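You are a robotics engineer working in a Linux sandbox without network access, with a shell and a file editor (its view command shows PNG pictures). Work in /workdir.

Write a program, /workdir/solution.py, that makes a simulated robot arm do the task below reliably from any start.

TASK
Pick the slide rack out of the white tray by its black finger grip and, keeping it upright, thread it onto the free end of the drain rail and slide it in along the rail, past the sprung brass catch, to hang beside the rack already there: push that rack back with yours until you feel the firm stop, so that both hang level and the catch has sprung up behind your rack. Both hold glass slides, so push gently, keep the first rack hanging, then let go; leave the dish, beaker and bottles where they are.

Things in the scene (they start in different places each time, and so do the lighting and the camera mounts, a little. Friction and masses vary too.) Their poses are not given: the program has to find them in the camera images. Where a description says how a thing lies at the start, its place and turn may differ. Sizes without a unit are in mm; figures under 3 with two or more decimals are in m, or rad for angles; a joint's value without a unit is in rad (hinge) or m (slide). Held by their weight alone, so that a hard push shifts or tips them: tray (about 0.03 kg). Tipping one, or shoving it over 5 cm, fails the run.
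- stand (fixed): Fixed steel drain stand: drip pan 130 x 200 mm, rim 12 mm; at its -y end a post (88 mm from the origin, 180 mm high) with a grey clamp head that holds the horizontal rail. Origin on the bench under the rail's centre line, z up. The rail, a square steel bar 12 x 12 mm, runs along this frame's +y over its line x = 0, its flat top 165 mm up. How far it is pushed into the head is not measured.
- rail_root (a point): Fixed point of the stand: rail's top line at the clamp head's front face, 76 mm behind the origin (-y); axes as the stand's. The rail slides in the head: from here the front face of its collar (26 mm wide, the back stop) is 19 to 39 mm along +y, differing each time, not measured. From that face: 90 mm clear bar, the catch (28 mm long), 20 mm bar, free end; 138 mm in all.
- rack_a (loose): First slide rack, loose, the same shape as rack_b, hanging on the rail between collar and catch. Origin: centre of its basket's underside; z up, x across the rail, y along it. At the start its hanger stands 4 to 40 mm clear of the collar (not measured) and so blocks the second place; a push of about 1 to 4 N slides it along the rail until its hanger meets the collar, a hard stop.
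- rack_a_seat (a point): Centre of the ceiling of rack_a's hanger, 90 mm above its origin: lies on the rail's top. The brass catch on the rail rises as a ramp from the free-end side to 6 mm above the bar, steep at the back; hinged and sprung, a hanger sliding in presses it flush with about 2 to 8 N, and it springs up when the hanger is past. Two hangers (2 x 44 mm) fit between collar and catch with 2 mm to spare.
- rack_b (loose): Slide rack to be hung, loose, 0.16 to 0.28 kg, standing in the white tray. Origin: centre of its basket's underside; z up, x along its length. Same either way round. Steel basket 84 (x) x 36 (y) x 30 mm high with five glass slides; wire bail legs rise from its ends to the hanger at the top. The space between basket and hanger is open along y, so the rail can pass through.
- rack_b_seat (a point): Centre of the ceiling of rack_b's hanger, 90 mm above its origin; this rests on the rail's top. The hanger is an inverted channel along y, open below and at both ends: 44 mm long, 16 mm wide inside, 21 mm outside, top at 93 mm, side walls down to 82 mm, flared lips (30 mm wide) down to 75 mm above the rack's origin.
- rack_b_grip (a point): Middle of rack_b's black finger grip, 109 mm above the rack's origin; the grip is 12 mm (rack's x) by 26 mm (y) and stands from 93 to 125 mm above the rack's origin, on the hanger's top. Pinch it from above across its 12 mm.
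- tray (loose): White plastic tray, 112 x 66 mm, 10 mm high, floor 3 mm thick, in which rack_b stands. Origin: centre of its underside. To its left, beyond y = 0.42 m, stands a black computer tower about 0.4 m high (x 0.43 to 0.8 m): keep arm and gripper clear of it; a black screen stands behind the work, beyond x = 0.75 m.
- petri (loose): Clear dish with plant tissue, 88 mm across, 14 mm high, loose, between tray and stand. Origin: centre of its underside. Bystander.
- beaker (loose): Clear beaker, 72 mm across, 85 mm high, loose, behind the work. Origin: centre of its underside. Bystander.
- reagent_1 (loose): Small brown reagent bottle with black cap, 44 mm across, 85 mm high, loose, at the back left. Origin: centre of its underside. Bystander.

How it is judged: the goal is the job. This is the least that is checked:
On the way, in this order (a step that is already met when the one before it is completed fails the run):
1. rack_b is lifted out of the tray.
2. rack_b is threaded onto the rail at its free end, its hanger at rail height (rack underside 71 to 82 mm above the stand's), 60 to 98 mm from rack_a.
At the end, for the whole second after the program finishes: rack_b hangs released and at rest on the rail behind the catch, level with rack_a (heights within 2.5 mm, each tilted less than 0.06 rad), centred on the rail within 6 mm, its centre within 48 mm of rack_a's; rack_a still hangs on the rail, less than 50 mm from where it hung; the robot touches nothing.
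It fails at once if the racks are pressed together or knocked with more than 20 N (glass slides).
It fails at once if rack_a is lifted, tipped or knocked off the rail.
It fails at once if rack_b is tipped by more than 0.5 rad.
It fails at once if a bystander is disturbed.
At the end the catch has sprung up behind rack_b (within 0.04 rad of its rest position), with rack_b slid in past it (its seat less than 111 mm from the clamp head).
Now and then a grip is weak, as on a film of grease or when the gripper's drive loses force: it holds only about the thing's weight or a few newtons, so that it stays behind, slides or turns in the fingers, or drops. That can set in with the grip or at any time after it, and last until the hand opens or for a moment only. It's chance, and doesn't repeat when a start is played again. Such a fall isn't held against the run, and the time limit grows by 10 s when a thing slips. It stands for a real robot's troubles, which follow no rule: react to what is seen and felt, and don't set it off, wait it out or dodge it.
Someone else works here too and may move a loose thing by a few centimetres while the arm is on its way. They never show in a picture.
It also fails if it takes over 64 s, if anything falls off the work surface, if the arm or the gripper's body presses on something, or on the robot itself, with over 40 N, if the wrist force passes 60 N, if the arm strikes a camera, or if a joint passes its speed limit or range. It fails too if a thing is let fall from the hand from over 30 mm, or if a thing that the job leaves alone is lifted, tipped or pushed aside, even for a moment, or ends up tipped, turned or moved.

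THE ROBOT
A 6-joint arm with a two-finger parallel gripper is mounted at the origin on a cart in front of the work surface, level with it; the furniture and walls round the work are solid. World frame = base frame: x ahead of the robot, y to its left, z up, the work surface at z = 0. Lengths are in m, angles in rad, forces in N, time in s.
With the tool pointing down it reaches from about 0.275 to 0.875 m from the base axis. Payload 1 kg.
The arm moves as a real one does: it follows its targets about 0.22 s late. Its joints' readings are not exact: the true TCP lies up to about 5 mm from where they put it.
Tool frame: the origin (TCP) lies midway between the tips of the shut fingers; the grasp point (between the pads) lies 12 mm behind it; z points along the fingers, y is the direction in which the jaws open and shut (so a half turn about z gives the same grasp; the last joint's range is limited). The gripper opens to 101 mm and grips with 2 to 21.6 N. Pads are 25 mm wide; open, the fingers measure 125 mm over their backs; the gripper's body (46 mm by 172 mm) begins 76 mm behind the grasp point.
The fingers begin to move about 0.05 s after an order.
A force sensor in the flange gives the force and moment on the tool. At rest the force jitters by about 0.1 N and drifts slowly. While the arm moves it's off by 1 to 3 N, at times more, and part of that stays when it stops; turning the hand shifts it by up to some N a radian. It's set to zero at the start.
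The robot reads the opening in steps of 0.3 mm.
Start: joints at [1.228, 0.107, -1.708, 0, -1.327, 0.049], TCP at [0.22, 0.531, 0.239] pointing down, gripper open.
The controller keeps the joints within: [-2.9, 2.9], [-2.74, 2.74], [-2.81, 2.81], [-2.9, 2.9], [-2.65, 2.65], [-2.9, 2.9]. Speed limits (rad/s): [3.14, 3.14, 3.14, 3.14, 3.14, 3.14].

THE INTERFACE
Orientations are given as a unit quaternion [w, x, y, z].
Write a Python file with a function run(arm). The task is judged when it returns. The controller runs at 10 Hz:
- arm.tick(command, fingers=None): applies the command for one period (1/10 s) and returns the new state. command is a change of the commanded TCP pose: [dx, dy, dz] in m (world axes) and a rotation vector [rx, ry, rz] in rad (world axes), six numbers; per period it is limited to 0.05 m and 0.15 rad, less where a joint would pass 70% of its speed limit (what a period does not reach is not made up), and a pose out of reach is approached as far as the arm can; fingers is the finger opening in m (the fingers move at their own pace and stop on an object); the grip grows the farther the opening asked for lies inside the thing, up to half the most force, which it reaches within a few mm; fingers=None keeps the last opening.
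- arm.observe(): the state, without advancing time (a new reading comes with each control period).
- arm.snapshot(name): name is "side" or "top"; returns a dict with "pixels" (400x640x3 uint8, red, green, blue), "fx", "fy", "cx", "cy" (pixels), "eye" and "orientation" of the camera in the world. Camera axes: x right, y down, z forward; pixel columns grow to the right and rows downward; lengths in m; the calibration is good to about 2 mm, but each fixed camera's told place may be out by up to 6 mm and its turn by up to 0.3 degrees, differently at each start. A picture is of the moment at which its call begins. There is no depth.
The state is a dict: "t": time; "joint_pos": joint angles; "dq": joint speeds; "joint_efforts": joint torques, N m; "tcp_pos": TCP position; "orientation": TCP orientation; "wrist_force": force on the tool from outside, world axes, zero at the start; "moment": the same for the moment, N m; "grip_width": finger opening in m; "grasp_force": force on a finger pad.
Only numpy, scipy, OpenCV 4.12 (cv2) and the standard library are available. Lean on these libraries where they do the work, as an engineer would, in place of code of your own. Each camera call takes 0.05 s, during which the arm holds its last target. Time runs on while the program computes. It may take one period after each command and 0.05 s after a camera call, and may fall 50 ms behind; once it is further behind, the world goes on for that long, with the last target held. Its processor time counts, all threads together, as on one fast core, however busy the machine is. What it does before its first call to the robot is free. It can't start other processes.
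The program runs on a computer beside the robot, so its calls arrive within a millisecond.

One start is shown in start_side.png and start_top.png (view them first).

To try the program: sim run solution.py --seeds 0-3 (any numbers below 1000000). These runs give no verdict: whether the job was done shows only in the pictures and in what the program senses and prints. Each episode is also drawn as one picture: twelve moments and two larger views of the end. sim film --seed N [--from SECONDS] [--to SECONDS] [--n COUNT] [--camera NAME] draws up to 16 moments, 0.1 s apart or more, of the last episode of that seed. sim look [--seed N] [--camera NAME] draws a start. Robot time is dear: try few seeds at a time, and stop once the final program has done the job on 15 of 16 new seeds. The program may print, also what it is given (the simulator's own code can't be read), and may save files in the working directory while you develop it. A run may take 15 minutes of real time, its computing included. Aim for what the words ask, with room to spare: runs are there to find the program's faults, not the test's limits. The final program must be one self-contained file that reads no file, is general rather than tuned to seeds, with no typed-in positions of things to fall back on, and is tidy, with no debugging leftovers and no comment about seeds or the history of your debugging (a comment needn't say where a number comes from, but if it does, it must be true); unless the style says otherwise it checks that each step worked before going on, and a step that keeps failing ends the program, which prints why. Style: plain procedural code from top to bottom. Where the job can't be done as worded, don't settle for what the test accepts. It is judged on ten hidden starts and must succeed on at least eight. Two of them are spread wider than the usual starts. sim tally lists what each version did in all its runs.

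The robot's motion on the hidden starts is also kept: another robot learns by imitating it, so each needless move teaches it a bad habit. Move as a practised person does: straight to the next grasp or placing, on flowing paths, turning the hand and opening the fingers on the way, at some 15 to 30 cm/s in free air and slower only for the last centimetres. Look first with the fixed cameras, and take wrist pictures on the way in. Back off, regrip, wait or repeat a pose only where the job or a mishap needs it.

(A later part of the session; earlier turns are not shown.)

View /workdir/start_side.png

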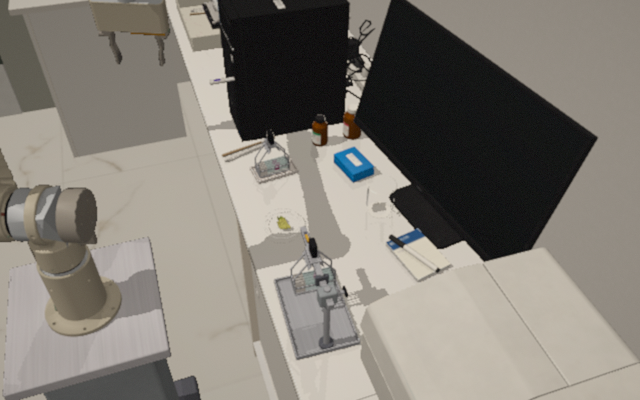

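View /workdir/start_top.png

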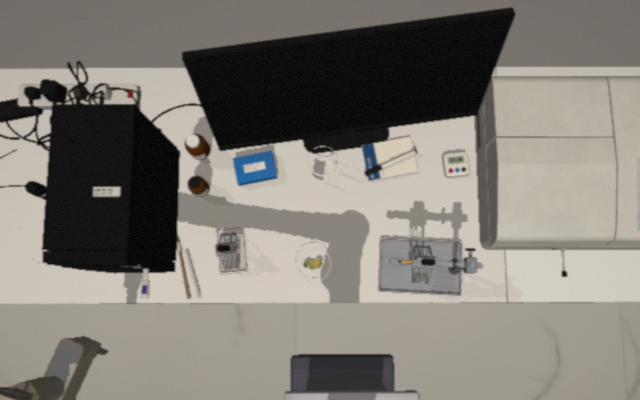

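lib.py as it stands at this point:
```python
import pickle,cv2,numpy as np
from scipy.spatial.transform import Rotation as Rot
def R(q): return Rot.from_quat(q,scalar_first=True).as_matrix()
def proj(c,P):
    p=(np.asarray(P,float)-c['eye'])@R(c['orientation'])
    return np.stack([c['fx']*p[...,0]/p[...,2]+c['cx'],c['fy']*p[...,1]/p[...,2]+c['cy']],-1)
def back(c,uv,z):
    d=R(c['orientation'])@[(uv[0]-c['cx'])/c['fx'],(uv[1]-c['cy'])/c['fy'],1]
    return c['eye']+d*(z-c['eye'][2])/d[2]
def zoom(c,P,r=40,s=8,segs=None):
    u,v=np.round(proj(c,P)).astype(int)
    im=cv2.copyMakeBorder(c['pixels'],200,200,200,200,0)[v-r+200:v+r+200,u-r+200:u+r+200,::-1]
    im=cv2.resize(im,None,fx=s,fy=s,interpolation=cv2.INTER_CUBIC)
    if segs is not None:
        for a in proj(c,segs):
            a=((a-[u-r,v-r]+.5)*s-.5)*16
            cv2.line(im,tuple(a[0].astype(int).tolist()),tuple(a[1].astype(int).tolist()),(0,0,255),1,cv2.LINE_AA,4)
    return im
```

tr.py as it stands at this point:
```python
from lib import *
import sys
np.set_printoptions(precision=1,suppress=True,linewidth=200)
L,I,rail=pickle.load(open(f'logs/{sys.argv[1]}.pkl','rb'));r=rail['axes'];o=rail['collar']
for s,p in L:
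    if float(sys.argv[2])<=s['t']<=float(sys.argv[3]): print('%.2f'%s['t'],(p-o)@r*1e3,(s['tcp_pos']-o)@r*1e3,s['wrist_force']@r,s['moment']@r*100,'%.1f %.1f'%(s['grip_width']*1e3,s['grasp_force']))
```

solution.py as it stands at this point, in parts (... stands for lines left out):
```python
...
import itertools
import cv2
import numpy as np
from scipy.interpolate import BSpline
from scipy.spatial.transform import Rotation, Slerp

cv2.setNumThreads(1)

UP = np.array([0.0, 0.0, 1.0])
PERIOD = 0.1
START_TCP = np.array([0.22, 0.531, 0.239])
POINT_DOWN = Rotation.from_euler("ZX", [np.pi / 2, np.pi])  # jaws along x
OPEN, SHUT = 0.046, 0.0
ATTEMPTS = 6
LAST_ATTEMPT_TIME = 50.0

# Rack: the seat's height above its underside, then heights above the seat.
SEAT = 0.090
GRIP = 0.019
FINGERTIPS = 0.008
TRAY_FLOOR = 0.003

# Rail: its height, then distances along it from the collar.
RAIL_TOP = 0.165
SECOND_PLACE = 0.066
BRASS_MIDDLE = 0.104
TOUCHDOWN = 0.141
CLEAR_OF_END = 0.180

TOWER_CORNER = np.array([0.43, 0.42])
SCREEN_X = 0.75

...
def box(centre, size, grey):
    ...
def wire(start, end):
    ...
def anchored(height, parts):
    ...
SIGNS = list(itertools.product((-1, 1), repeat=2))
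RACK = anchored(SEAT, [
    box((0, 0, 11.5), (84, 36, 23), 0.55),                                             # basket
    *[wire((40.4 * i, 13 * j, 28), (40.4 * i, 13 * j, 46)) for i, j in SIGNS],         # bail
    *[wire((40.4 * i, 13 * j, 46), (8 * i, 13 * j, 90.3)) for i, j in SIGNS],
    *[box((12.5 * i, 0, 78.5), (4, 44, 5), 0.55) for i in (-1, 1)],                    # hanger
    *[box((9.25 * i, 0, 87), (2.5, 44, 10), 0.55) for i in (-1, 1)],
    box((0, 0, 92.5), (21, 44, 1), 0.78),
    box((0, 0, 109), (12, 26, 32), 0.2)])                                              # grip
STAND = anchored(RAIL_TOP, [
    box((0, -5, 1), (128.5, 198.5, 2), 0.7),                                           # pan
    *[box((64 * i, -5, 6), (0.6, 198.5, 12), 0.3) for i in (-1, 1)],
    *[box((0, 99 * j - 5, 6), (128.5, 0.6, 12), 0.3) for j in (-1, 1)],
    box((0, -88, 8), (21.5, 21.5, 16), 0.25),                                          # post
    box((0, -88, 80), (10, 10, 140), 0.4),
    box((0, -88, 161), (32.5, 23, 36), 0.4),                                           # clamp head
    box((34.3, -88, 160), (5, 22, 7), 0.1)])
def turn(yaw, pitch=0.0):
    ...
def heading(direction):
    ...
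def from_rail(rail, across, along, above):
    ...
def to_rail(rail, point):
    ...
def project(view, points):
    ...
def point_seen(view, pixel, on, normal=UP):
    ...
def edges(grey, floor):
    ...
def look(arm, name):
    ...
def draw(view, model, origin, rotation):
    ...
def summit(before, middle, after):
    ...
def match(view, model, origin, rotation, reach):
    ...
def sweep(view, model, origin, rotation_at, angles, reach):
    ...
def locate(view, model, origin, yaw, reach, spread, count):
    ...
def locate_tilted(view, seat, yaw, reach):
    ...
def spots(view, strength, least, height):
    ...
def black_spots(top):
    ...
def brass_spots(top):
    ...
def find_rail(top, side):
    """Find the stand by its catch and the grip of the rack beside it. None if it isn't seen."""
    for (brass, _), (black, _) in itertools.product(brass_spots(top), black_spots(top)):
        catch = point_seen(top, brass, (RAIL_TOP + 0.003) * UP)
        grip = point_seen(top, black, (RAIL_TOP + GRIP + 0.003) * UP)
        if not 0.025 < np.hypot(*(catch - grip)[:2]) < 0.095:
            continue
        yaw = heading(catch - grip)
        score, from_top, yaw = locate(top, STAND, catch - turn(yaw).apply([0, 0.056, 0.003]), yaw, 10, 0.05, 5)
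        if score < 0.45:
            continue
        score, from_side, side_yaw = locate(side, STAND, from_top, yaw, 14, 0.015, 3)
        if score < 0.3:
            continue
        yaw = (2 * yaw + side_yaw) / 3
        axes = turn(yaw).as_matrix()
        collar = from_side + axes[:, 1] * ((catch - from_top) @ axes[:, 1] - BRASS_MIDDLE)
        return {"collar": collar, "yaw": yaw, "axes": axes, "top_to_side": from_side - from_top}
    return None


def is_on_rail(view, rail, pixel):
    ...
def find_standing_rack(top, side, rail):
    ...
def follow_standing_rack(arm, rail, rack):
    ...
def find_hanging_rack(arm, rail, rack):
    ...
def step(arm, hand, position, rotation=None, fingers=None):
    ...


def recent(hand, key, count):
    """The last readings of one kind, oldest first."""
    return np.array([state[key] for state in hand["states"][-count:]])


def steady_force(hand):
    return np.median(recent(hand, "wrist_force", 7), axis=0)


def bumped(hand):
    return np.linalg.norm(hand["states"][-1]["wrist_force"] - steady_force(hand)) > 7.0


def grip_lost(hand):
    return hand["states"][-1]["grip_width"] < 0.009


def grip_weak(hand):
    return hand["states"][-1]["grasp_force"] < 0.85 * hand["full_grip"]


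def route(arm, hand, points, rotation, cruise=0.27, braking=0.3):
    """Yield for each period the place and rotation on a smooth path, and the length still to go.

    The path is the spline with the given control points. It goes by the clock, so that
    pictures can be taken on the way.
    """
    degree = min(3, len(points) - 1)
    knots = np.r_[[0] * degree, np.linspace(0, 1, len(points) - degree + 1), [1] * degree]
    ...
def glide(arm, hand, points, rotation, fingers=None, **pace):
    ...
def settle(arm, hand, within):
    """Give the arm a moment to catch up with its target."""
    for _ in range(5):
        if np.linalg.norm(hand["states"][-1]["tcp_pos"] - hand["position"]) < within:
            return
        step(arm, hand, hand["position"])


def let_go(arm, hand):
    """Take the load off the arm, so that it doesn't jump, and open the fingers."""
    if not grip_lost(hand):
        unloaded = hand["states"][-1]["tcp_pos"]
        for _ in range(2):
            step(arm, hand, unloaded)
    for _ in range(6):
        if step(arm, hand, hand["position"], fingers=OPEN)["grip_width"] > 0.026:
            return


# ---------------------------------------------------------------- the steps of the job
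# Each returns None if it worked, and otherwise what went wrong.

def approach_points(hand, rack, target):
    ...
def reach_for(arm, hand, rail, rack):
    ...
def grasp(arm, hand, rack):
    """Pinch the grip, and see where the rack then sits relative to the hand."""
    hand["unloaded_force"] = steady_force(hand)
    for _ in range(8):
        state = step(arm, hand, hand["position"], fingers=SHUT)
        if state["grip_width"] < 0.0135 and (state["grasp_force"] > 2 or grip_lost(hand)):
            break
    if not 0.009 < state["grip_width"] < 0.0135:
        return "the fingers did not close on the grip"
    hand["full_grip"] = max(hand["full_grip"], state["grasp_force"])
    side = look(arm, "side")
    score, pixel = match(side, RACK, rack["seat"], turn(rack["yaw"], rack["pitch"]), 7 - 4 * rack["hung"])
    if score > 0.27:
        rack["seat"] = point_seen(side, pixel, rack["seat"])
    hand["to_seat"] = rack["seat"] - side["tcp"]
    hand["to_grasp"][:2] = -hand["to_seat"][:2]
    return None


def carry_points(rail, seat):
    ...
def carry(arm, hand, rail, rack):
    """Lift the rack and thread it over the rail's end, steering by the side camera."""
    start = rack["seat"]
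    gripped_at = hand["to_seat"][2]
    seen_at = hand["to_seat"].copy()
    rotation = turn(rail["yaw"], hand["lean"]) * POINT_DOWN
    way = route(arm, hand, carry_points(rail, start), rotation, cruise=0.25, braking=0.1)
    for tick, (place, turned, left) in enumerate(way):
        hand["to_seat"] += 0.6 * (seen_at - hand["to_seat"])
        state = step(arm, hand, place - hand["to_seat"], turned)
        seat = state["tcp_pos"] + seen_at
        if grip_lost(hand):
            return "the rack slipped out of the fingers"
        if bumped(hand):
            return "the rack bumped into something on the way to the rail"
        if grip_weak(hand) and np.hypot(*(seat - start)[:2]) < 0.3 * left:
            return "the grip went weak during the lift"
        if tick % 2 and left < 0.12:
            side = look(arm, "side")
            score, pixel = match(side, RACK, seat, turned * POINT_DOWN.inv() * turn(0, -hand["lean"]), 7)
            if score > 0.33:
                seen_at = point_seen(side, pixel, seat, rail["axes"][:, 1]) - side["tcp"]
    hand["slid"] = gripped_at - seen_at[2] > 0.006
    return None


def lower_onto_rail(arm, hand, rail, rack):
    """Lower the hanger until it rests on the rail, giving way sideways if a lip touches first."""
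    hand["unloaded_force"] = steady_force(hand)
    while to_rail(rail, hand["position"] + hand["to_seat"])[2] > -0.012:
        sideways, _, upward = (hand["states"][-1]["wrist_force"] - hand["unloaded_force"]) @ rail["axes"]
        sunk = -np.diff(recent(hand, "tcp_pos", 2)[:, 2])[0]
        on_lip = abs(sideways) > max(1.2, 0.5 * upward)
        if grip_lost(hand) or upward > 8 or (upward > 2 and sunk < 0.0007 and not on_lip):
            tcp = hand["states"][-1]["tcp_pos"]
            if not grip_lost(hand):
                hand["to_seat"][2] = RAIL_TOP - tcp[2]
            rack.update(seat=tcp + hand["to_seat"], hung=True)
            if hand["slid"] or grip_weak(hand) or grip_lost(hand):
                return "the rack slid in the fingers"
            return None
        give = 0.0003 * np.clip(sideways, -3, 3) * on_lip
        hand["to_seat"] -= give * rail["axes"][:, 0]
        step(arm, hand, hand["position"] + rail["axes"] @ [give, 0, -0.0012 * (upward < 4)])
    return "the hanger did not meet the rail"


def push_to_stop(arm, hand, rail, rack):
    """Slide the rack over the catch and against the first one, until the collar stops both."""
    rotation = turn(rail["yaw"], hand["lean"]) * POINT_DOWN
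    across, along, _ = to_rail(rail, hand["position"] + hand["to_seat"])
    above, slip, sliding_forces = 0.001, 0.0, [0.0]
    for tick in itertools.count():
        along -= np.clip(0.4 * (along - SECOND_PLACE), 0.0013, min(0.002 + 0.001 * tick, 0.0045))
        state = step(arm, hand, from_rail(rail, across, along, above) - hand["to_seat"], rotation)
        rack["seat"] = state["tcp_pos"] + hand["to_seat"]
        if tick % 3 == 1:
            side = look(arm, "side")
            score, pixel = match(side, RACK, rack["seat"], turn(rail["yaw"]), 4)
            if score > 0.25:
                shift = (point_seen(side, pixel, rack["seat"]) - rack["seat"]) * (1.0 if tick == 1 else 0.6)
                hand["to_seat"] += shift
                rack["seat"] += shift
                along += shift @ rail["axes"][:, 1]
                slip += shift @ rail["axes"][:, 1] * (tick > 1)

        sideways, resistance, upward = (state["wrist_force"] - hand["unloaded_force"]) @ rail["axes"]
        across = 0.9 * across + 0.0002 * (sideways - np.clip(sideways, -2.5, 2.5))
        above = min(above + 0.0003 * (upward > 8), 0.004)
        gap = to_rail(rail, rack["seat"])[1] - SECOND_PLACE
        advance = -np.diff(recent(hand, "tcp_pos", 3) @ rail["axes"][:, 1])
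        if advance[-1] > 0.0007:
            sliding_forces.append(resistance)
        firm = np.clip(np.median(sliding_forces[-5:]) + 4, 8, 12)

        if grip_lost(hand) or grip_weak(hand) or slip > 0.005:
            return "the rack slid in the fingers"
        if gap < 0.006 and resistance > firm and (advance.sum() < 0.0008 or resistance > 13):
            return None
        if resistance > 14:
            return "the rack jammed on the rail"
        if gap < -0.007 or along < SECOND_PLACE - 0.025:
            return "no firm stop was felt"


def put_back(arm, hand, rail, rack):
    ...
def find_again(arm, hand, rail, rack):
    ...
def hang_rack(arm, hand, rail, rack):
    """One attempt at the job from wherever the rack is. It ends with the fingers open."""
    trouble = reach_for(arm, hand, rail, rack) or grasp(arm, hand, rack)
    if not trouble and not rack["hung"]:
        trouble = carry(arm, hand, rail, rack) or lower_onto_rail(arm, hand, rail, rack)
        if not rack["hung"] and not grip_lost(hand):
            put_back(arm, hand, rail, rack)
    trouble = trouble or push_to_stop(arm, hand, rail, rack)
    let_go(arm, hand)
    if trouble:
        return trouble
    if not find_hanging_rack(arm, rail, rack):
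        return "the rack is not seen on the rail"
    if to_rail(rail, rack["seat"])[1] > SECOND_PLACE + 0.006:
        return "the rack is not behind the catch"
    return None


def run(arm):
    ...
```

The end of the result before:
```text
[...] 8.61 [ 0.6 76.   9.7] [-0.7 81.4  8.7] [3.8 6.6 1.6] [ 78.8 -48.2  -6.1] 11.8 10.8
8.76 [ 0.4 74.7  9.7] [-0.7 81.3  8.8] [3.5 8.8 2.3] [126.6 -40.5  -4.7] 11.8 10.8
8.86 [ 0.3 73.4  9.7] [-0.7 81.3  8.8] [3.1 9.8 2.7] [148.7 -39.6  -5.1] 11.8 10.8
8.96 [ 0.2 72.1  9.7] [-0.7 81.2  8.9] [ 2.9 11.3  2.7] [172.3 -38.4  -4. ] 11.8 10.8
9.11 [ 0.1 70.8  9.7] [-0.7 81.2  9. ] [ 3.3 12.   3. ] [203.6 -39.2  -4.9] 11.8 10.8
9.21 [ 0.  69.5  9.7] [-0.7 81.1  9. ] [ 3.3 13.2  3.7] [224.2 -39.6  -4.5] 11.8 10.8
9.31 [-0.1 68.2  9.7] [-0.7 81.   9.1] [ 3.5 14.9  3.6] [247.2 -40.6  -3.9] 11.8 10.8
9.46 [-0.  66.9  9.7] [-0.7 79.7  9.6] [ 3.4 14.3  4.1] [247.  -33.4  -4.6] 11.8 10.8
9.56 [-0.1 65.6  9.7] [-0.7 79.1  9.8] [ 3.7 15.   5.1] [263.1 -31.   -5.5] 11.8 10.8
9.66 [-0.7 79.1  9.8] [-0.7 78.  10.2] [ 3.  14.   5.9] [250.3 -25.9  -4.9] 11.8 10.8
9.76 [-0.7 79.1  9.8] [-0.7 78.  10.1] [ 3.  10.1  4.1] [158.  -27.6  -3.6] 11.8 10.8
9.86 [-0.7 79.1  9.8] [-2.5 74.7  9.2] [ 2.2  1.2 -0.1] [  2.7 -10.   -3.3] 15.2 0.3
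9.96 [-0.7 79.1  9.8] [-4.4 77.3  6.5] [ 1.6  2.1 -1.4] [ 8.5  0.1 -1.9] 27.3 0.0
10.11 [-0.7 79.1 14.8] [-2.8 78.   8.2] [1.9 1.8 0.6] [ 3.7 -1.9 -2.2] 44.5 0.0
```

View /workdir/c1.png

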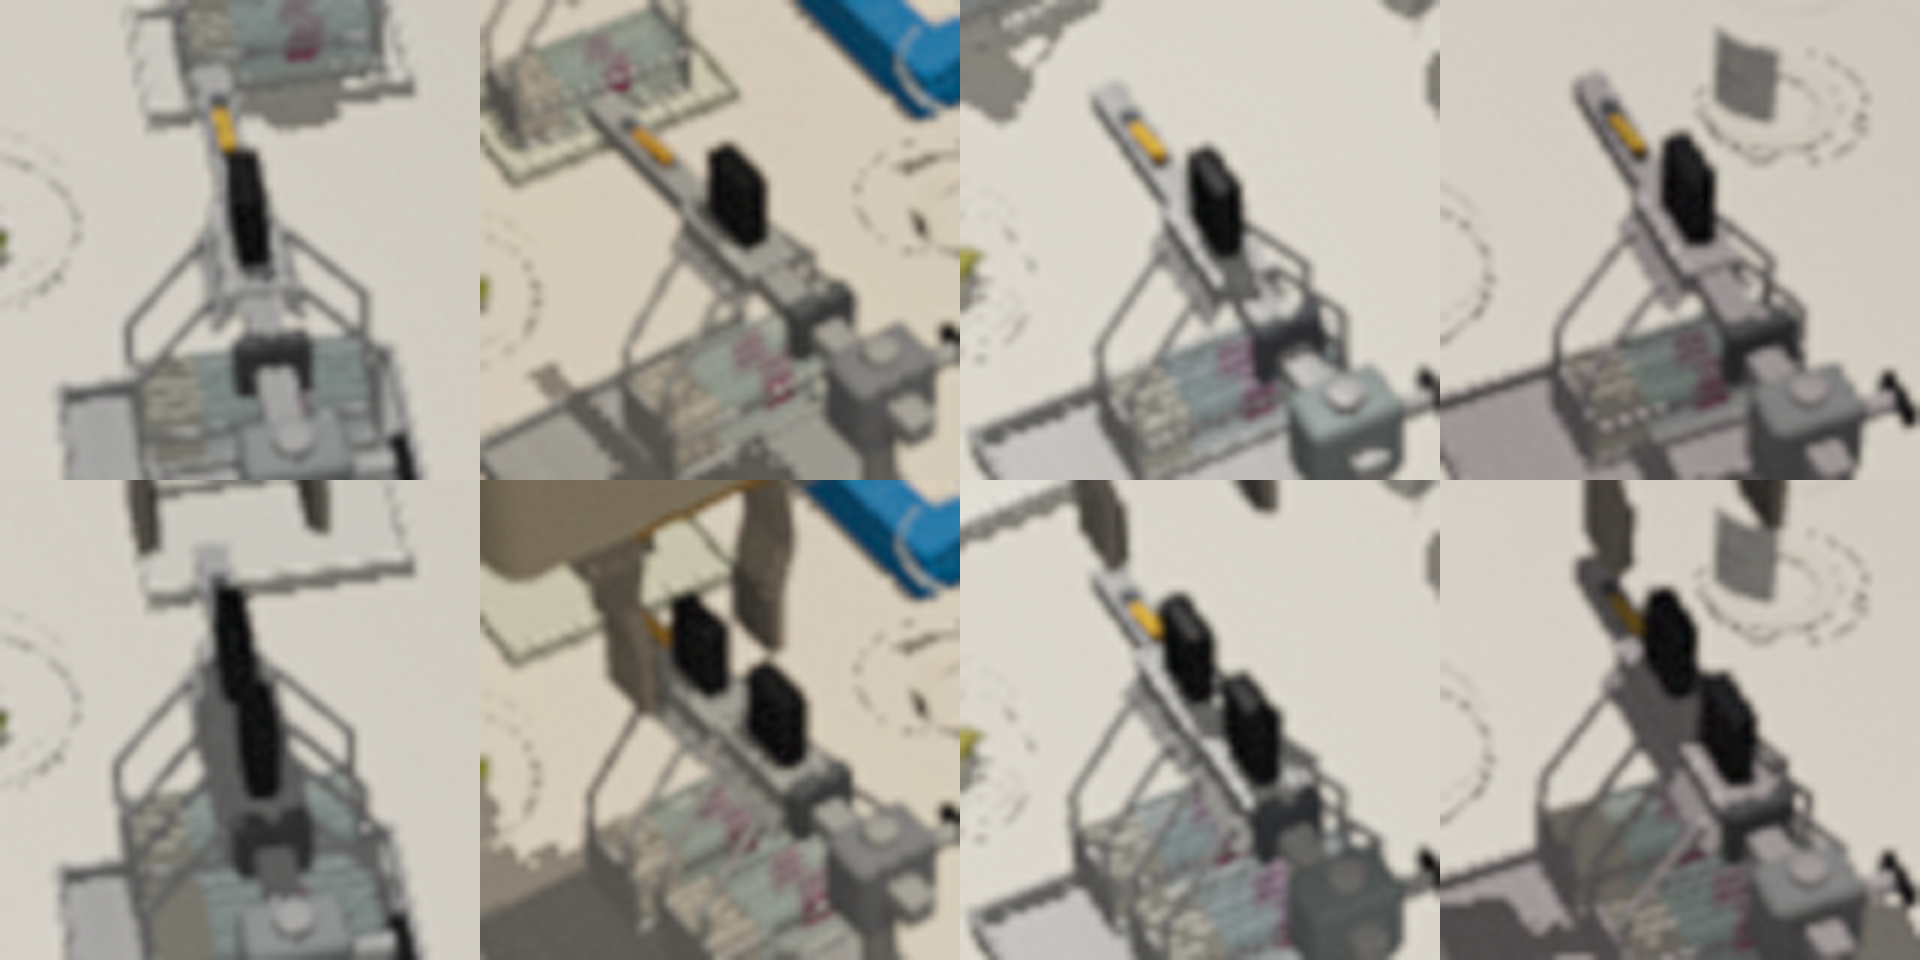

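```bash
cd /workdir; python3 - <<'E'
s=open('solution.py').read()
def rep(a,b):
    global s
    assert s.count(a)==1,a
    s=s.replace(a,b)
rep("BRASS_MIDDLE = 0.104","BRASS_MIDDLE = 0.101  # of the part of the catch that looks yellow from above")
rep('''        return {"collar": collar,''','''        # The first rack marks the rail's line at the height, and with the model, used for threading.
        score, pixel = match(side, RACK, grip + from_side - from_top - (GRIP + 0.003) * UP, turn(yaw), 4)
        across = (point_seen(side, pixel, collar) - collar) @ axes[:, 0]
        if score > 0.3 and abs(across) < 0.004:
            collar += across * axes[:, 0]
        return {"collar": collar,''')
rep('''def steady_force(hand):
    return np.median(recent(hand, "wrist_force", 7), axis=0)
''','''def steady_force(hand):
    return np.median(recent(hand, "wrist_force", 7), axis=0)


def tare(hand):
    """Take the present force and moment as those without contact."""
    hand["free_force"] = steady_force(hand)
    hand["free_moment"] = np.median(recent(hand, "moment", 7), axis=0)


def felt(hand, rail):
    """The force on the hanger across, along and up from the rail.

    Across the rail it is taken from the moment, which is the less noisy reading.
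    """
    state = hand["states"][-1]
    _, along, upward = (state["wrist_force"] - hand["free_force"]) @ rail["axes"]
    return (hand["free_moment"] - state["moment"]) @ rail["axes"][:, 1] / SENSOR_TO_SEAT, along, upward
''')
rep("OPEN, SHUT = 0.046, 0.0\n","OPEN, SHUT = 0.046, 0.0\nSENSOR_TO_SEAT = 0.19\n")
s=s.replace('hand["unloaded_force"] = steady_force(hand)','tare(hand)')
rep('''sideways, _, upward = (hand["states"][-1]["wrist_force"] - hand["unloaded_force"]) @ rail["axes"]''','sideways, _, upward = felt(hand, rail)')
rep('''sideways, resistance, upward = (state["wrist_force"] - hand["unloaded_force"]) @ rail["axes"]
        across = 0.9 * across + 0.0002 * (sideways - np.clip(sideways, -2.5, 2.5))''','''sideways, resistance, upward = felt(hand, rail)
        across = 0.95 * across + 0.0002 * (sideways - np.clip(sideways, -1.0, 1.0))''')
rep("above, slip, sliding_forces = 0.001,","above, slip, sliding_forces = 0.0015,")
rep('''def let_go(arm, hand):
    """Take the load off the arm, so that it doesn't jump, and open the fingers."""
    if not grip_lost(hand):
        unloaded = hand["states"][-1]["tcp_pos"]
        for _ in range(2):
            step(arm, hand, unloaded)
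    for _ in range(6):
        if step(arm, hand, hand["position"], fingers=OPEN)["grip_width"] > 0.026:
            return
''','''def ease_off(arm, hand, rail):
    """Stop pushing along the rail, so that the hand doesn't jump when the fingers open."""
    place = hand["states"][-1]["tcp_pos"]
    for _ in range(5):
        step(arm, hand, place + 0.0002 * felt(hand, rail)[1] * rail["axes"][:, 1])
        if felt(hand, rail)[1] < 4:
            break
    hand["rest"] = place


def let_go(arm, hand):
    """Open the fingers until they are clear of the grip."""
    for _ in range(6):
        if step(arm, hand, hand["position"], fingers=OPEN)["grip_width"] > 0.026:
            break
    del hand["states"][:-1]  # forces from before the release are no guide to a bump
'''.replace('    hand["rest"] = place\n',''))
rep('''    let_go(arm, hand)
    if trouble:''','''    if rack["hung"] and "free_force" in hand:
        ease_off(arm, hand, rail)
    let_go(arm, hand)
    if trouble:'''.replace(' and "free_force" in hand',''))
rep('''    gripped_at = hand["to_seat"][2]
    seen_at = hand["to_seat"].copy()
''','''    gripped_at, seen_at = hand["to_seat"].copy(), hand["to_seat"].copy()
''')
rep('''                seen_at = point_seen(side, pixel, seat, rail["axes"][:, 1]) - side["tcp"]
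    hand["slid"] = gripped_at - seen_at[2] > 0.006
''','''                # Lower and nearer look alike: a little is the arm's error, the rest is slip.
                expected = side["tcp"] + gripped_at
                sunk = expected[2] - point_seen(side, pixel, expected, rail["axes"][:, 1])[2]
                seen_at = point_seen(side, pixel, expected - max(0, sunk - 0.003) * UP) - side["tcp"]
    hand["slid"] = gripped_at[2] - seen_at[2] > 0.005
''')
open('solution.py','w').write(s)
E
sed -i 's/unloaded_force/free_force/' logwrap.py; cat solution.py logwrap.py > dev.py; sim run dev.py --seeds 1,4-8 | grep -v drawn
```

```text
seed 1: ran (11.94 s, 0.09 s of it while the program computed)
  peaks (forces smoothed over 0.04 s; joint_speed as a share of its limit): {'wrist_N': 9.18, 'joint_speed': 0.28}
  printed:
      2.9 reach_for         seat [ 88.4 295.8 -72. ] p0.00 hold [0. 0. 0.] F [3.5 2.5 1.4] sc 0.42-0.64 
      3.4 grasp             seat [ 88.9 296.2 -72. ] p0.00 hold [  1.7 -10.1  -8.1] F [1.  0.4 0.1] sc 0.38-0.38 
      5.7 carry             seat [ 88.9 296.2 -72. ] p0.00 hold [  1.1 -10.4  -8.1] F [1.5 1.1 4.8] sc 0.35-0.52 
      6.3 lower_onto_rail   seat [  0.6 141.5   0. ] p0.00 hold [  1.1 -10.4  -8.7] F [1.3 0.8 2.9] sc 0.00-0.00 
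      9.2 push_to_stop      seat [-0.9 69.1  0.2] p0.00 hold [ 0.6 -9.1 -8.7] F [1.7 8.4 4.9] sc 0.30-0.43 
      9.7 find_hanging_rack seat [-0.5 68.7 -0. ] p0.00 hold [ 0.6 -9.1 -8.7] F [1.6 2.  2. ] sc 0.20-0.34 True
    Done: the stop was felt, and the rack hangs behind the catch.
    LOG 71214 t=10.6 yaw 13 [523.1 -64.2 165. ] t2s [  5.7 -14.8   0. ]
seed 4: ran (15.02 s, 0.07 s of it while the program computed)
  peaks (forces smoothed over 0.04 s; joint_speed as a share of its limit): {'wrist_N': 10.56, 'joint_speed': 0.31}
  printed:
      2.7 reach_for         seat [-64.8 413.2 -72. ] p0.00 hold [0. 0. 0.] F [2.9 2.3 1.3] sc 0.49-0.51 
      3.2 grasp             seat [-67.  411.7 -72. ] p0.00 hold [-1.5 -2.6 -8.3] F [0.9 0.6 0.8] sc 0.53-0.53 
      5.8 carry             seat [-67.  411.7 -72. ] p0.00 hold [-2.2 -5.2 -8.3] F [2.1 2.  4.8] sc 0.63-0.69 
      6.4 lower_onto_rail   seat [  0.2 141.6   0. ] p0.00 hold [-2.2 -5.2 -8.8] F [0.6 1.6 3.6] sc 0.00-0.00 
     10.1 push_to_stop      seat [-0.9 69.4  2.9] p0.00 hold [-2.3  3.7 -8.8] F [ 1.9 10.1  4.9] sc 0.35-0.61 the rack slid in the fingers
    Mishap: the rack slid in the fingers.
     10.7 find_hanging_rack seat [-1.3 67.9  0. ] p0.00 hold [-2.3  3.7 -8.8] F [0.7 0.9 3.1] sc 0.31-0.44 True
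     10.7 find_again        seat [-1.3 67.9  0. ] p0.00 hold [-2.3  3.7 -8.8] F [0.7 0.9 3.1] sc 0.31-0.44 True
     10.9 reach_for         seat [-1.3 67.9  0. ] p0.00 hold [-2.3  3.7 -8.8] F [0.4 1.1 2.9] sc 0.00-0.00 
     11.3 grasp             seat [-1.7 68.8  0. ] p0.00 hold [-2. -2. -8.] F [0.6 0.5 0.8] sc 0.47-0.47 
     12.3 push_to_stop      seat [-1.7 67.5  0.3] p0.00 hold [-2.  -1.3 -8. ] F [2.9 8.7 2.9] sc 0.46-0.47 
     12.8 find_hanging_rack seat [-2.5 67.4  0. ] p0.00 hold [-2.  -1.3 -8. ] F [0.5 0.5 0.3] sc 0.29-0.46 True
    Done: the stop was felt, and the rack hangs behind the catch.
    LOG 41159 t=13.7 yaw -12 [474.8 -97.6 165. ] t2s [ 2.7 -6.1  0. ]
seed 5: ran (12.57 s, 0.17 s of it while the program computed)
  peaks (forces smoothed over 0.04 s; joint_speed as a share of its limit): {'wrist_N': 8.86, 'joint_speed': 0.3}
  printed:
      3.1 reach_for         seat [ 23.8 482.7 -72. ] p0.00 hold [0. 0. 0.] F [2.  2.  1.6] sc 0.47-0.54 
      3.5 grasp             seat [ 24.1 483.1 -72. ] p0.00 hold [-0.2  5.2 -7.9] F [1.  0.3 0.3] sc 0.56-0.56 
      6.3 carry             seat [ 24.1 483.1 -72. ] p0.00 hold [ -1.3   2.  -12.1] F [1.1 2.1 5.1] sc 0.51-0.58 
      7.0 lower_onto_rail   seat [  0.3 141.5   0. ] p0.00 hold [ -1.3   2.  -11.6] F [0.9 1.1 3. ] sc 0.00-0.00 
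      9.8 push_to_stop      seat [-1.1 69.   0.3] p0.00 hold [ -1.5   1.1 -11.6] F [1.2 8.6 5.1] sc 0.39-0.52 
     10.4 find_hanging_rack seat [-1.5 67.9  0. ] p0.00 hold [ -1.5   1.1 -11.6] F [0.3 0.7 2.7] sc 0.27-0.43 True
    Done: the stop was felt, and the rack hangs behind the catch.
    LOG 87277 t=11.3 yaw -6 [ 475.6 -152.8  165. ] t2s [-0.4 -0.1  0. ]
seed 6: ran (11.76 s, 0.46 s of it while the program computed)
  peaks (forces smoothed over 0.04 s; joint_speed as a share of its limit): {'wrist_N': 4.21, 'joint_speed': 0.32}
  printed:
      2.9 reach_for         seat [-98.  388.6 -72. ] p0.00 hold [0. 0. 0.] F [3.9 1.5 1.3] sc 0.65-0.67 
      3.3 grasp             seat [-93.6 390.6 -72. ] p0.00 hold [ 7.7  7.5 -7.9] F [0.9 0.4 1.2] sc 0.66-0.66 
      5.9 carry             seat [-93.6 390.6 -72. ] p0.00 hold [  6.5   4.3 -14.4] F [1.4 1.4 4.5] sc 0.56-0.66 
      6.7 lower_onto_rail   seat [  0.8 141.5   0. ] p0.00 hold [  6.5   4.3 -13.4] F [0.9 1.1 4. ] sc 0.00-0.00 the rack slid in the fingers
    Mishap: the rack slid in the fingers.
      7.1 find_hanging_rack seat [ -1.9 136.6   5.3] p-0.24 hold [  6.5   4.3 -13.4] F [1.7 0.3 2.4] sc 0.21-0.48 True
      7.1 find_again        seat [ -1.9 136.6   5.3] p-0.24 hold [  6.5   4.3 -13.4] F [1.7 0.3 2.4] sc 0.21-0.48 True
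      7.4 reach_for         seat [ -1.9 136.6   5.3] p-0.24 hold [  6.5   4.3 -13.4] F [1.1 0.8 2.7] sc 0.00-0.00 
      7.8 grasp             seat [ -1.9 136.6   5.3] p-0.24 hold [  6.5   4.3 -13.4] F [0.6 1.1 1. ] sc 0.00-0.00 the fingers did not close on the grip
    Mishap: the fingers did not close on the grip.
      8.2 find_hanging_rack seat [ -1.9 136.6   5.3] p-0.24 hold [  6.5   4.3 -13.4] F [0.7 0.3 0.1] sc 0.02-0.14 False
     10.4 find_again        seat [ -1.9 136.6   5.3] p-0.24 hold [  6.5   4.3 -13.4] F [2.1 1.3 2.1] sc 0.00-0.39 False
    Stopped: the rack is not seen upright any more.
    LOG 86823 t=10.5 yaw -4 [ 535.9 -122.4  165. ] t2s [4.6 6.1 0. ]
seed 7: ran (12.38 s, 0.23 s of it while the program computed)
  peaks (forces smoothed over 0.04 s; joint_speed as a share of its limit): {'wrist_N': 8.56, 'joint_speed': 0.3}
  printed:
      3.3 reach_for         seat [-143.5  186.7  -72. ] p0.00 hold [0. 0. 0.] F [1.9 1.8 1.9] sc 0.66-0.72 
      3.7 grasp             seat [-143.6  186.5  -72. ] p0.00 hold [-2.8  1.1 -7.8] F [0.2 0.3 0.5] sc 0.64-0.64 
      6.1 carry             seat [-143.6  186.5  -72. ] p0.00 hold [-3.   2.4 -7.8] F [1.4 1.3 5.1] sc 0.54-0.68 
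      6.8 lower_onto_rail   seat [  0.1 141.5  -0. ] p0.00 hold [-3.   2.4 -7. ] F [0.7 0.2 2.6] sc 0.00-0.00 
      9.6 push_to_stop      seat [-0.8 69.1  0.3] p0.00 hold [-2.8  2.1 -7. ] F [1.1 8.3 5.8] sc 0.38-0.53 
     10.2 find_hanging_rack seat [-1.5 66.7  0. ] p0.00 hold [-2.8  2.1 -7. ] F [0.3 0.6 2.7] sc 0.28-0.40 True
    Done: the stop was felt, and the rack hangs behind the catch.
    LOG 40881 t=11.1 yaw -8 [ 543.3 -117.2  165. ] t2s [-5.9  1.5  0. ]
seed 8: ran (12.65 s, 0.1 s of it while the program computed)
  peaks (forces smoothed over 0.04 s; joint_speed as a share of its limit): {'wrist_N': 9.14, 'joint_speed': 0.23}
  printed:
      3.0 reach_for         seat [144.5 444.4 -72. ] p0.00 hold [0. 0. 0.] F [2.1 1.5 1.9] sc 0.54-0.58 
      3.5 grasp             seat [146.2 444.1 -72. ] p0.00 hold [ 1.6 -6.3 -7.9] F [0.8 0.8 0.6] sc 0.60-0.60 
      6.2 carry             seat [146.2 444.1 -72. ] p0.00 hold [-0.5 -4.7 -7.9] F [1.7 2.1 3.8] sc 0.54-0.60 
      6.8 lower_onto_rail   seat [  0.6 141.3   0. ] p0.00 hold [-0.5 -4.7 -8.9] F [0.7 1.5 3.7] sc 0.00-0.00 
      9.9 push_to_stop      seat [-1.2 67.3  0. ] p0.00 hold [-1.  -3.1 -8.9] F [1.  8.7 5.6] sc 0.34-0.47 
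     10.4 find_hanging_rack seat [-1.5 66.9  0. ] p0.00 hold [-1.  -3.1 -8.9] F [1.9 0.7 2.2] sc 0.23-0.38 True
    Done: the stop was felt, and the rack hangs behind the catch.
    LOG 59089 t=11.3 yaw 8 [ 460.3 -185.6  165. ] t2s [ 1.2 -7.5  0. ]
6 run
```

```bash
cd /workdir; python3 tr.py 86823 3.1 8; echo; python3 tr.py 41159 8.4 11; echo;  python3 tr.py 87277 3.2 6.4 | awk '{print $1,$(NF-1),$NF}' | tr '\n' ';'
cat > seq.py <<'E'
from lib import *
import sys
L,I,rail=pickle.load(open(f'logs/{sys.argv[1]}.pkl','rb'));A=[]
for n,o,c in I:
    if n=='side' and float(sys.argv[2])<=o['t']<=float(sys.argv[3]):
        z=zoom(c,o['tcp_pos']-[0,0,.04],48,4);cv2.putText(z,'%.2f'%o['t'],(5,20),0,.7,(0,0,255),2);A.append(z)
while len(A)%5: A.append(A[0]*0)
cv2.imwrite('c1.png',np.vstack([np.hstack(A[i:i+5]) for i in range(0,len(A),5)]))
E
python3 seq.py 86823 3 11
```

View /workdir/c1.png

```text
3.18 [-100.7  382.7  -64. ] [-101.7  383.1  -64. ] [-2.7  0.3  1.4] [-4.1 22.7 -2.5] 16.5 0.3
3.28 [-100.7  382.7  -64. ] [-101.3  383.2  -64.1] [-1.4  0.3  0.9] [-2.5 21.9 -1.6] 12.1 10.8
3.43 [-101.2  383.   -59.1] [-101.3  383.2  -64.1] [-1.4 -0.2  0.7] [-4.6 21.  -1.8] 12.1 10.8
3.53 [-99.9 381.  -47.4] [-101.6  382.9  -64. ] [-0.8  0.1 -2.7] [ 5.5 -5.  -3. ] 11.8 10.8
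3.63 [-95.3 373.4 -30.7] [-105.3  379.6  -61.5] [-3.2 -0.6 -4.4] [-3.9 19.7 -3.4] 11.8 10.8
3.73 [-86.6 358.9 -15. ] [-101.4  377.4  -49.1] [-2.4  0.3 -3.7] [ 6.3 11.4 -4.3] 11.8 10.8
3.83 [-76.7 342.3  -4.2] [-93.3 371.1 -31.4] [-2.9  0.3 -2.8] [ 7.6  9.7 -5.1] 11.8 10.8
3.93 [-66.8 325.2   3.5] [-85.1 358.5 -17.4] [-1.3  1.4 -3.4] [ 5.5  9.4 -1.1] 11.8 10.8
4.03 [-57.2 308.3   9.2] [-76.5 342.9  -7.2] [-1.9 -0.1 -2.8] [ 1.2  6.2 -1.3] 11.8 10.8
4.13 [-48.2 291.9  13.5] [-67.  326.6   1.2] [-1.8  0.5 -3. ] [ 2.2  6.5 -1.2] 11.8 10.8
4.23 [-39.8 276.   16.8] [-57.8 310.    7.4] [-1.5  0.7 -2.5] [ 0.4  5.9 -1.2] 11.8 10.8
4.33 [-32.2 260.8  19.5] [-49.1 293.6  12. ] [-1.7  0.8 -1.8] [-0.9  5.5 -3.1] 11.8 10.8
4.43 [-25.5 246.2  21.8] [-41.  277.7  15.9] [-1.5  0.9 -1.9] [-1.8  3.3 -1.9] 11.8 10.8
4.53 [-19.8 232.2  23.7] [-33.3 262.5  19.3] [-2.6  0.3 -2.3] [ 0.8  3.  -1.9] 11.8 10.8
4.68 [-12.8 213.6  25.9] [-24.2 241.9  22.5] [-2.4 -0.2 -2.5] [-2.   4.9 -2.5] 11.8 10.8
4.78 [ -9.7 201.8  26.8] [-19.6 230.   23.6] [-1.3  0.6 -2.2] [ 6.3  6.2 -2. ] 11.8 10.8
4.93 [ -7.5 185.8  30.9] [-13.  211.2  25.5] [-0.9  0.3 -2.1] [-2.2  1.8 -2.5] 11.8 10.8
5.03 [ -7.  176.   32.1] [-10.8 200.3  26.9] [-1.1  1.3 -2.2] [4.9 3.7 0.3] 11.8 10.8
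5.18 [ -6.7 162.6  32.1] [ -8.4 184.2  29.8] [-2.1 -0.3 -3.5] [ 0.   9.4 -4.2] 11.8 10.8
5.28 [ -6.6 155.   31.5] [ -7.1 175.1  31.5] [-1.9  1.  -2.9] [ 3.3  8.1 -2.8] 11.8 10.8
5.43 [ -6.5 145.6  29.4] [ -6.4 162.   32.1] [-0.9  0.5 -2.6] [-0.5  2.8 -1.1] 11.8 10.8
5.53 [ -6.4 141.   27. ] [ -6.8 154.8  30.6] [-1.7  0.6 -2.1] [ 0.9  7.1 -3.1] 11.8 10.8
5.68 [ -6.3 137.5  22.2] [ -7.  145.7  27.9] [-1.2  0.3 -2.2] [-0.9  4.1 -1. ] 11.8 10.8
5.78 [ -6.3 136.9  19.5] [ -6.7 142.   26. ] [-2.8  0.2 -2.4] [ 0.   8.8 -4.5] 11.8 10.8
5.93 [ -6.5 136.7  18.4] [ -7.  138.7  21.4] [-1.3  0.1 -2.4] [-1.   6.5 -1.7] 11.8 10.8
6.03 [ -6.5 136.7  17.2] [ -7.1 137.9  19.4] [-1.6  1.4 -2.9] [ 3.   5.7 -0.3] 11.8 10.8
6.13 [ -6.5 136.7  16. ] [ -6.7 137.6  18.4] [-1.3  0.9 -1.9] [1.2 3.3 0.1] 11.8 10.8
6.23 [ -6.5 136.7  14.8] [ -6.8 137.4  17. ] [-1.2  1.  -2.1] [1.7 3.8 0.1] 11.8 10.8
6.33 [ -6.5 136.7  13.6] [ -6.9 137.3  15.6] [-1.3  0.9 -2.5] [ 2.3  3.8 -0.5] 11.8 10.8
6.43 [ -6.5 136.7  12.4] [ -6.9 137.3  14.4] [-2.   0.2 -2.4] [-0.1  6.1 -4.7] 11.8 10.8
6.53 [ -6.5 136.7  11.2] [ -6.9 137.2  13.4] [-2.6  0.  -1.7] [ 1.3 12.5 -5.8] 11.8 10.8
6.63 [ -6.5 136.7  10. ] [ -6.3 137.3  13.4] [-2.   0.2 -0.8] [ 3.  17.1 -3.8] 11.8 10.8
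6.73 [ -6.5 136.7   8.8] [ -5.7 137.3  13.4] [-1.9  0.6  1.6] [ 1.5 22.2 -1.7] 11.8 10.8
6.83 [ -5.7 137.3  13.4] [ -5.2 137.3  13.4] [-2.3  0.8  3.1] [ 2.6 30.7 -2.1] 11.8 10.8
6.93 [ -5.7 137.3  13.4] [ -4.7 137.4  12.1] [0.1 0.6 0.6] [ 1.3 -6.3 -0.8] 15.2 0.0
7.03 [ -5.7 137.3  13.4] [ -7.4 137.1  10.1] [-2.8  0.4 -0.1] [-0.9 11.7 -2.9] 27.3 0.0
7.18 [ -7.6 133.2  13.3] [ -6.8 136.4  11.3] [-0.8 -0.4  0.1] [-2.8  2.1 -4.1] 44.1 0.0
7.28 [ -9.3 129.7  13.3] [ -7.4 134.1  11.8] [-0.6 -0.5  0.1] [ 2.1  2.4 -1.4] 45.8 0.0
7.38 [ -9.5 129.2  13.3] [ -8.3 132.9  12.3] [-0.6 -0.1  0.2] [ 7.4  2.2 -3.2] 45.8 0.0
7.48 [ -9.5 129.2  13.3] [-10.3 132.3  10.7] [-1.1 -0.8 -0.9] [13.5  5.5 -5.5] 42.8 0.0
7.58 [ -9.5 129.2  13.3] [ -9.8 131.3  11.7] [-1.3 -0.4 -0.7] [17.6  4.6 -2.8] 30.7 0.0
7.68 [ -9.5 129.2  13.3] [ -9.7 130.3  12.5] [-1.   0.5 -0.7] [17.4  4.3 -2. ] 16.5 0.0
7.78 [ -9.5 129.2  13.3] [ -9.9 129.8  12.6] [-1.2  0.8 -0.9] [18.9  5.9 -2.7] 3.4 0.0
7.88 [ -9.9 130.   12.6] [ -9.8 129.5  12.8] [-1.2  0.7 -0.5] [18.7  5.9 -1.2] 0.3 0.0
7.98 [ -9.9 130.   12.6] [-10.  129.8  12.6] [-1.4  0.5 -0.4] [18.3  4.9 -2.2] 3.7 0.0

8.47 [ 2.2 73.4 10.3] [ 1.7 78.3  9.8] [ 0.5  1.4 -0.1] [23.2 -0.8  1.7] 11.8 10.8
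8.57 [ 2.2 72.1 10.3] [ 1.7 76.2  9.9] [ 0.8  1.3 -0.7] [28.4 -1.9  2.1] 11.8 10.8
8.68 [ 2.2 70.8 10.3] [ 1.7 74.   9.8] [ 1.4  0.6 -0.2] [15.8 -4.3  1.8] 11.8 10.8
8.82 [ 2.2 69.5 10.3] [ 1.  71.9  8.9] [ 0.9  0.5 -0.4] [15.4 -3.7  0.5] 11.8 10.8
8.93 [ 2.2 68.2 10.3] [ 1.  71.6  8.9] [ 0.8  1.6 -1.3] [33.6 -0.5  0.6] 11.8 10.8
9.03 [ 2.2 66.9 10.3] [ 1.  71.6  9. ] [ 0.6  3.5 -2. ] [66.5  0.6  0.4] 11.8 10.8
9.18 [ 2.2 65.6 10.3] [ 1.1 71.5  9.1] [ 0.7  6.2 -2. ] [122.    3.8   1. ] 11.8 10.8
9.28 [ 2.2 64.3 10.3] [ 1.1 71.4  9.1] [ 0.4  7.3 -2. ] [150.    6.2   0.6] 11.8 10.8
9.38 [ 2.2 63.  10.3] [ 1.1 71.4  9.2] [ 0.3  8.6 -1.8] [173.6   7.3   0.3] 11.8 10.8
9.53 [ 2.2 61.7 10.3] [ 1.1 70.2  9.9] [ 0.3  8.8 -0.7] [179.1  17.3   0.7] 11.8 10.8
9.62 [ 2.2 60.4 10.3] [ 1.1 70.  10. ] [ 0.2  9.8 -0.5] [198.   18.1   0.4] 11.8 10.8
9.72 [ 2.2 59.1 10.3] [ 1.2 69.  10.4] [-0.5  9.8 -0.6] [196.3  26.8  -0.2] 11.8 10.8
9.88 [ 2.1 57.8 10.3] [ 1.2 67.6 11. ] [-0.8 10.2  0.6] [202.3  31.5  -0.1] 11.8 10.8
9.97 [ 1.9 56.5 10.3] [ 1.3 66.7 11.4] [-0.3 10.5  1.2] [205.7  34.4   0.9] 11.8 10.8
10.07 [ 1.8 55.2 10.3] [ 1.3 65.6 11.7] [-1.2 11.   1.3] [208.   37.9   0.8] 11.8 10.8
10.22 [ 1.3 67.6 11.7] [ 1.4 63.9 12.3] [-1.1 10.5  1.9] [197.4  39.2   0.7] 11.8 10.8
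10.32 [ 1.3 67.5 11.7] [ 1.4 64.1 12.2] [-0.3  6.1  0.8] [111.9  18.2   0.5] 11.8 10.8
10.43 [ 1.3 66.7 11.7] [ 1.3 64.3 12.1] [0.3 2.7 0.1] [43.4  1.7  1.1] 11.8 10.8
10.53 [ 1.3 66.7 11.7] [ 0.9 63.4 11.9] [ 0.1  0.4 -0.3] [1.3 1.3 0.1] 15.2 0.0
10.62 [ 1.3 66.7 11.7] [ 0.7 64.5 11.3] [ 0.7  0.7 -0.3] [ 4.  -0.6  1. ] 27.3 0.0
10.78 [ 0.4 69.7  9.7] [ 0.5 65.5 11. ] [ 0.3 -0.3 -0.5] [0.2 1.2 0.7] 44.1 0.0
10.88 [ 0.2 70.5  8. ] [ 0.8 67.2 10.7] [ 0.5  0.5 -0.2] [ 1.9 -1.   1. ] 45.8 0.0
10.97 [ 0.2 70.5  8. ] [ 1.  69.2 10.1] [ 1.1  1.  -0.1] [ 2.7 -2.4  1.1] 42.8 0.0

3.27 30.7 0.0;3.37 16.5 0.0;3.47 12.1 10.8;3.62 12.1 10.8;3.72 11.8 10.8;3.82 11.8 10.8;3.92 11.8 10.8;4.02 11.8 10.8;4.12 11.8 10.8;4.22 11.8 10.8;4.32 11.8 10.8;4.42 11.8 10.8;4.52 11.8 10.8;4.62 11.8 10.8;4.72 11.8 10.8;4.82 11.8 10.8;4.92 11.8 10.8;5.07 11.8 10.8;5.17 11.8 10.8;5.32 11.8 10.8;5.42 11.8 10.8;5.57 11.8 10.8;5.67 11.8 10.8;5.82 11.8 10.8;5.92 11.8 10.8;6.07 11.8 10.8;6.17 11.8 10.8;6.32 11.8 10.8;
```

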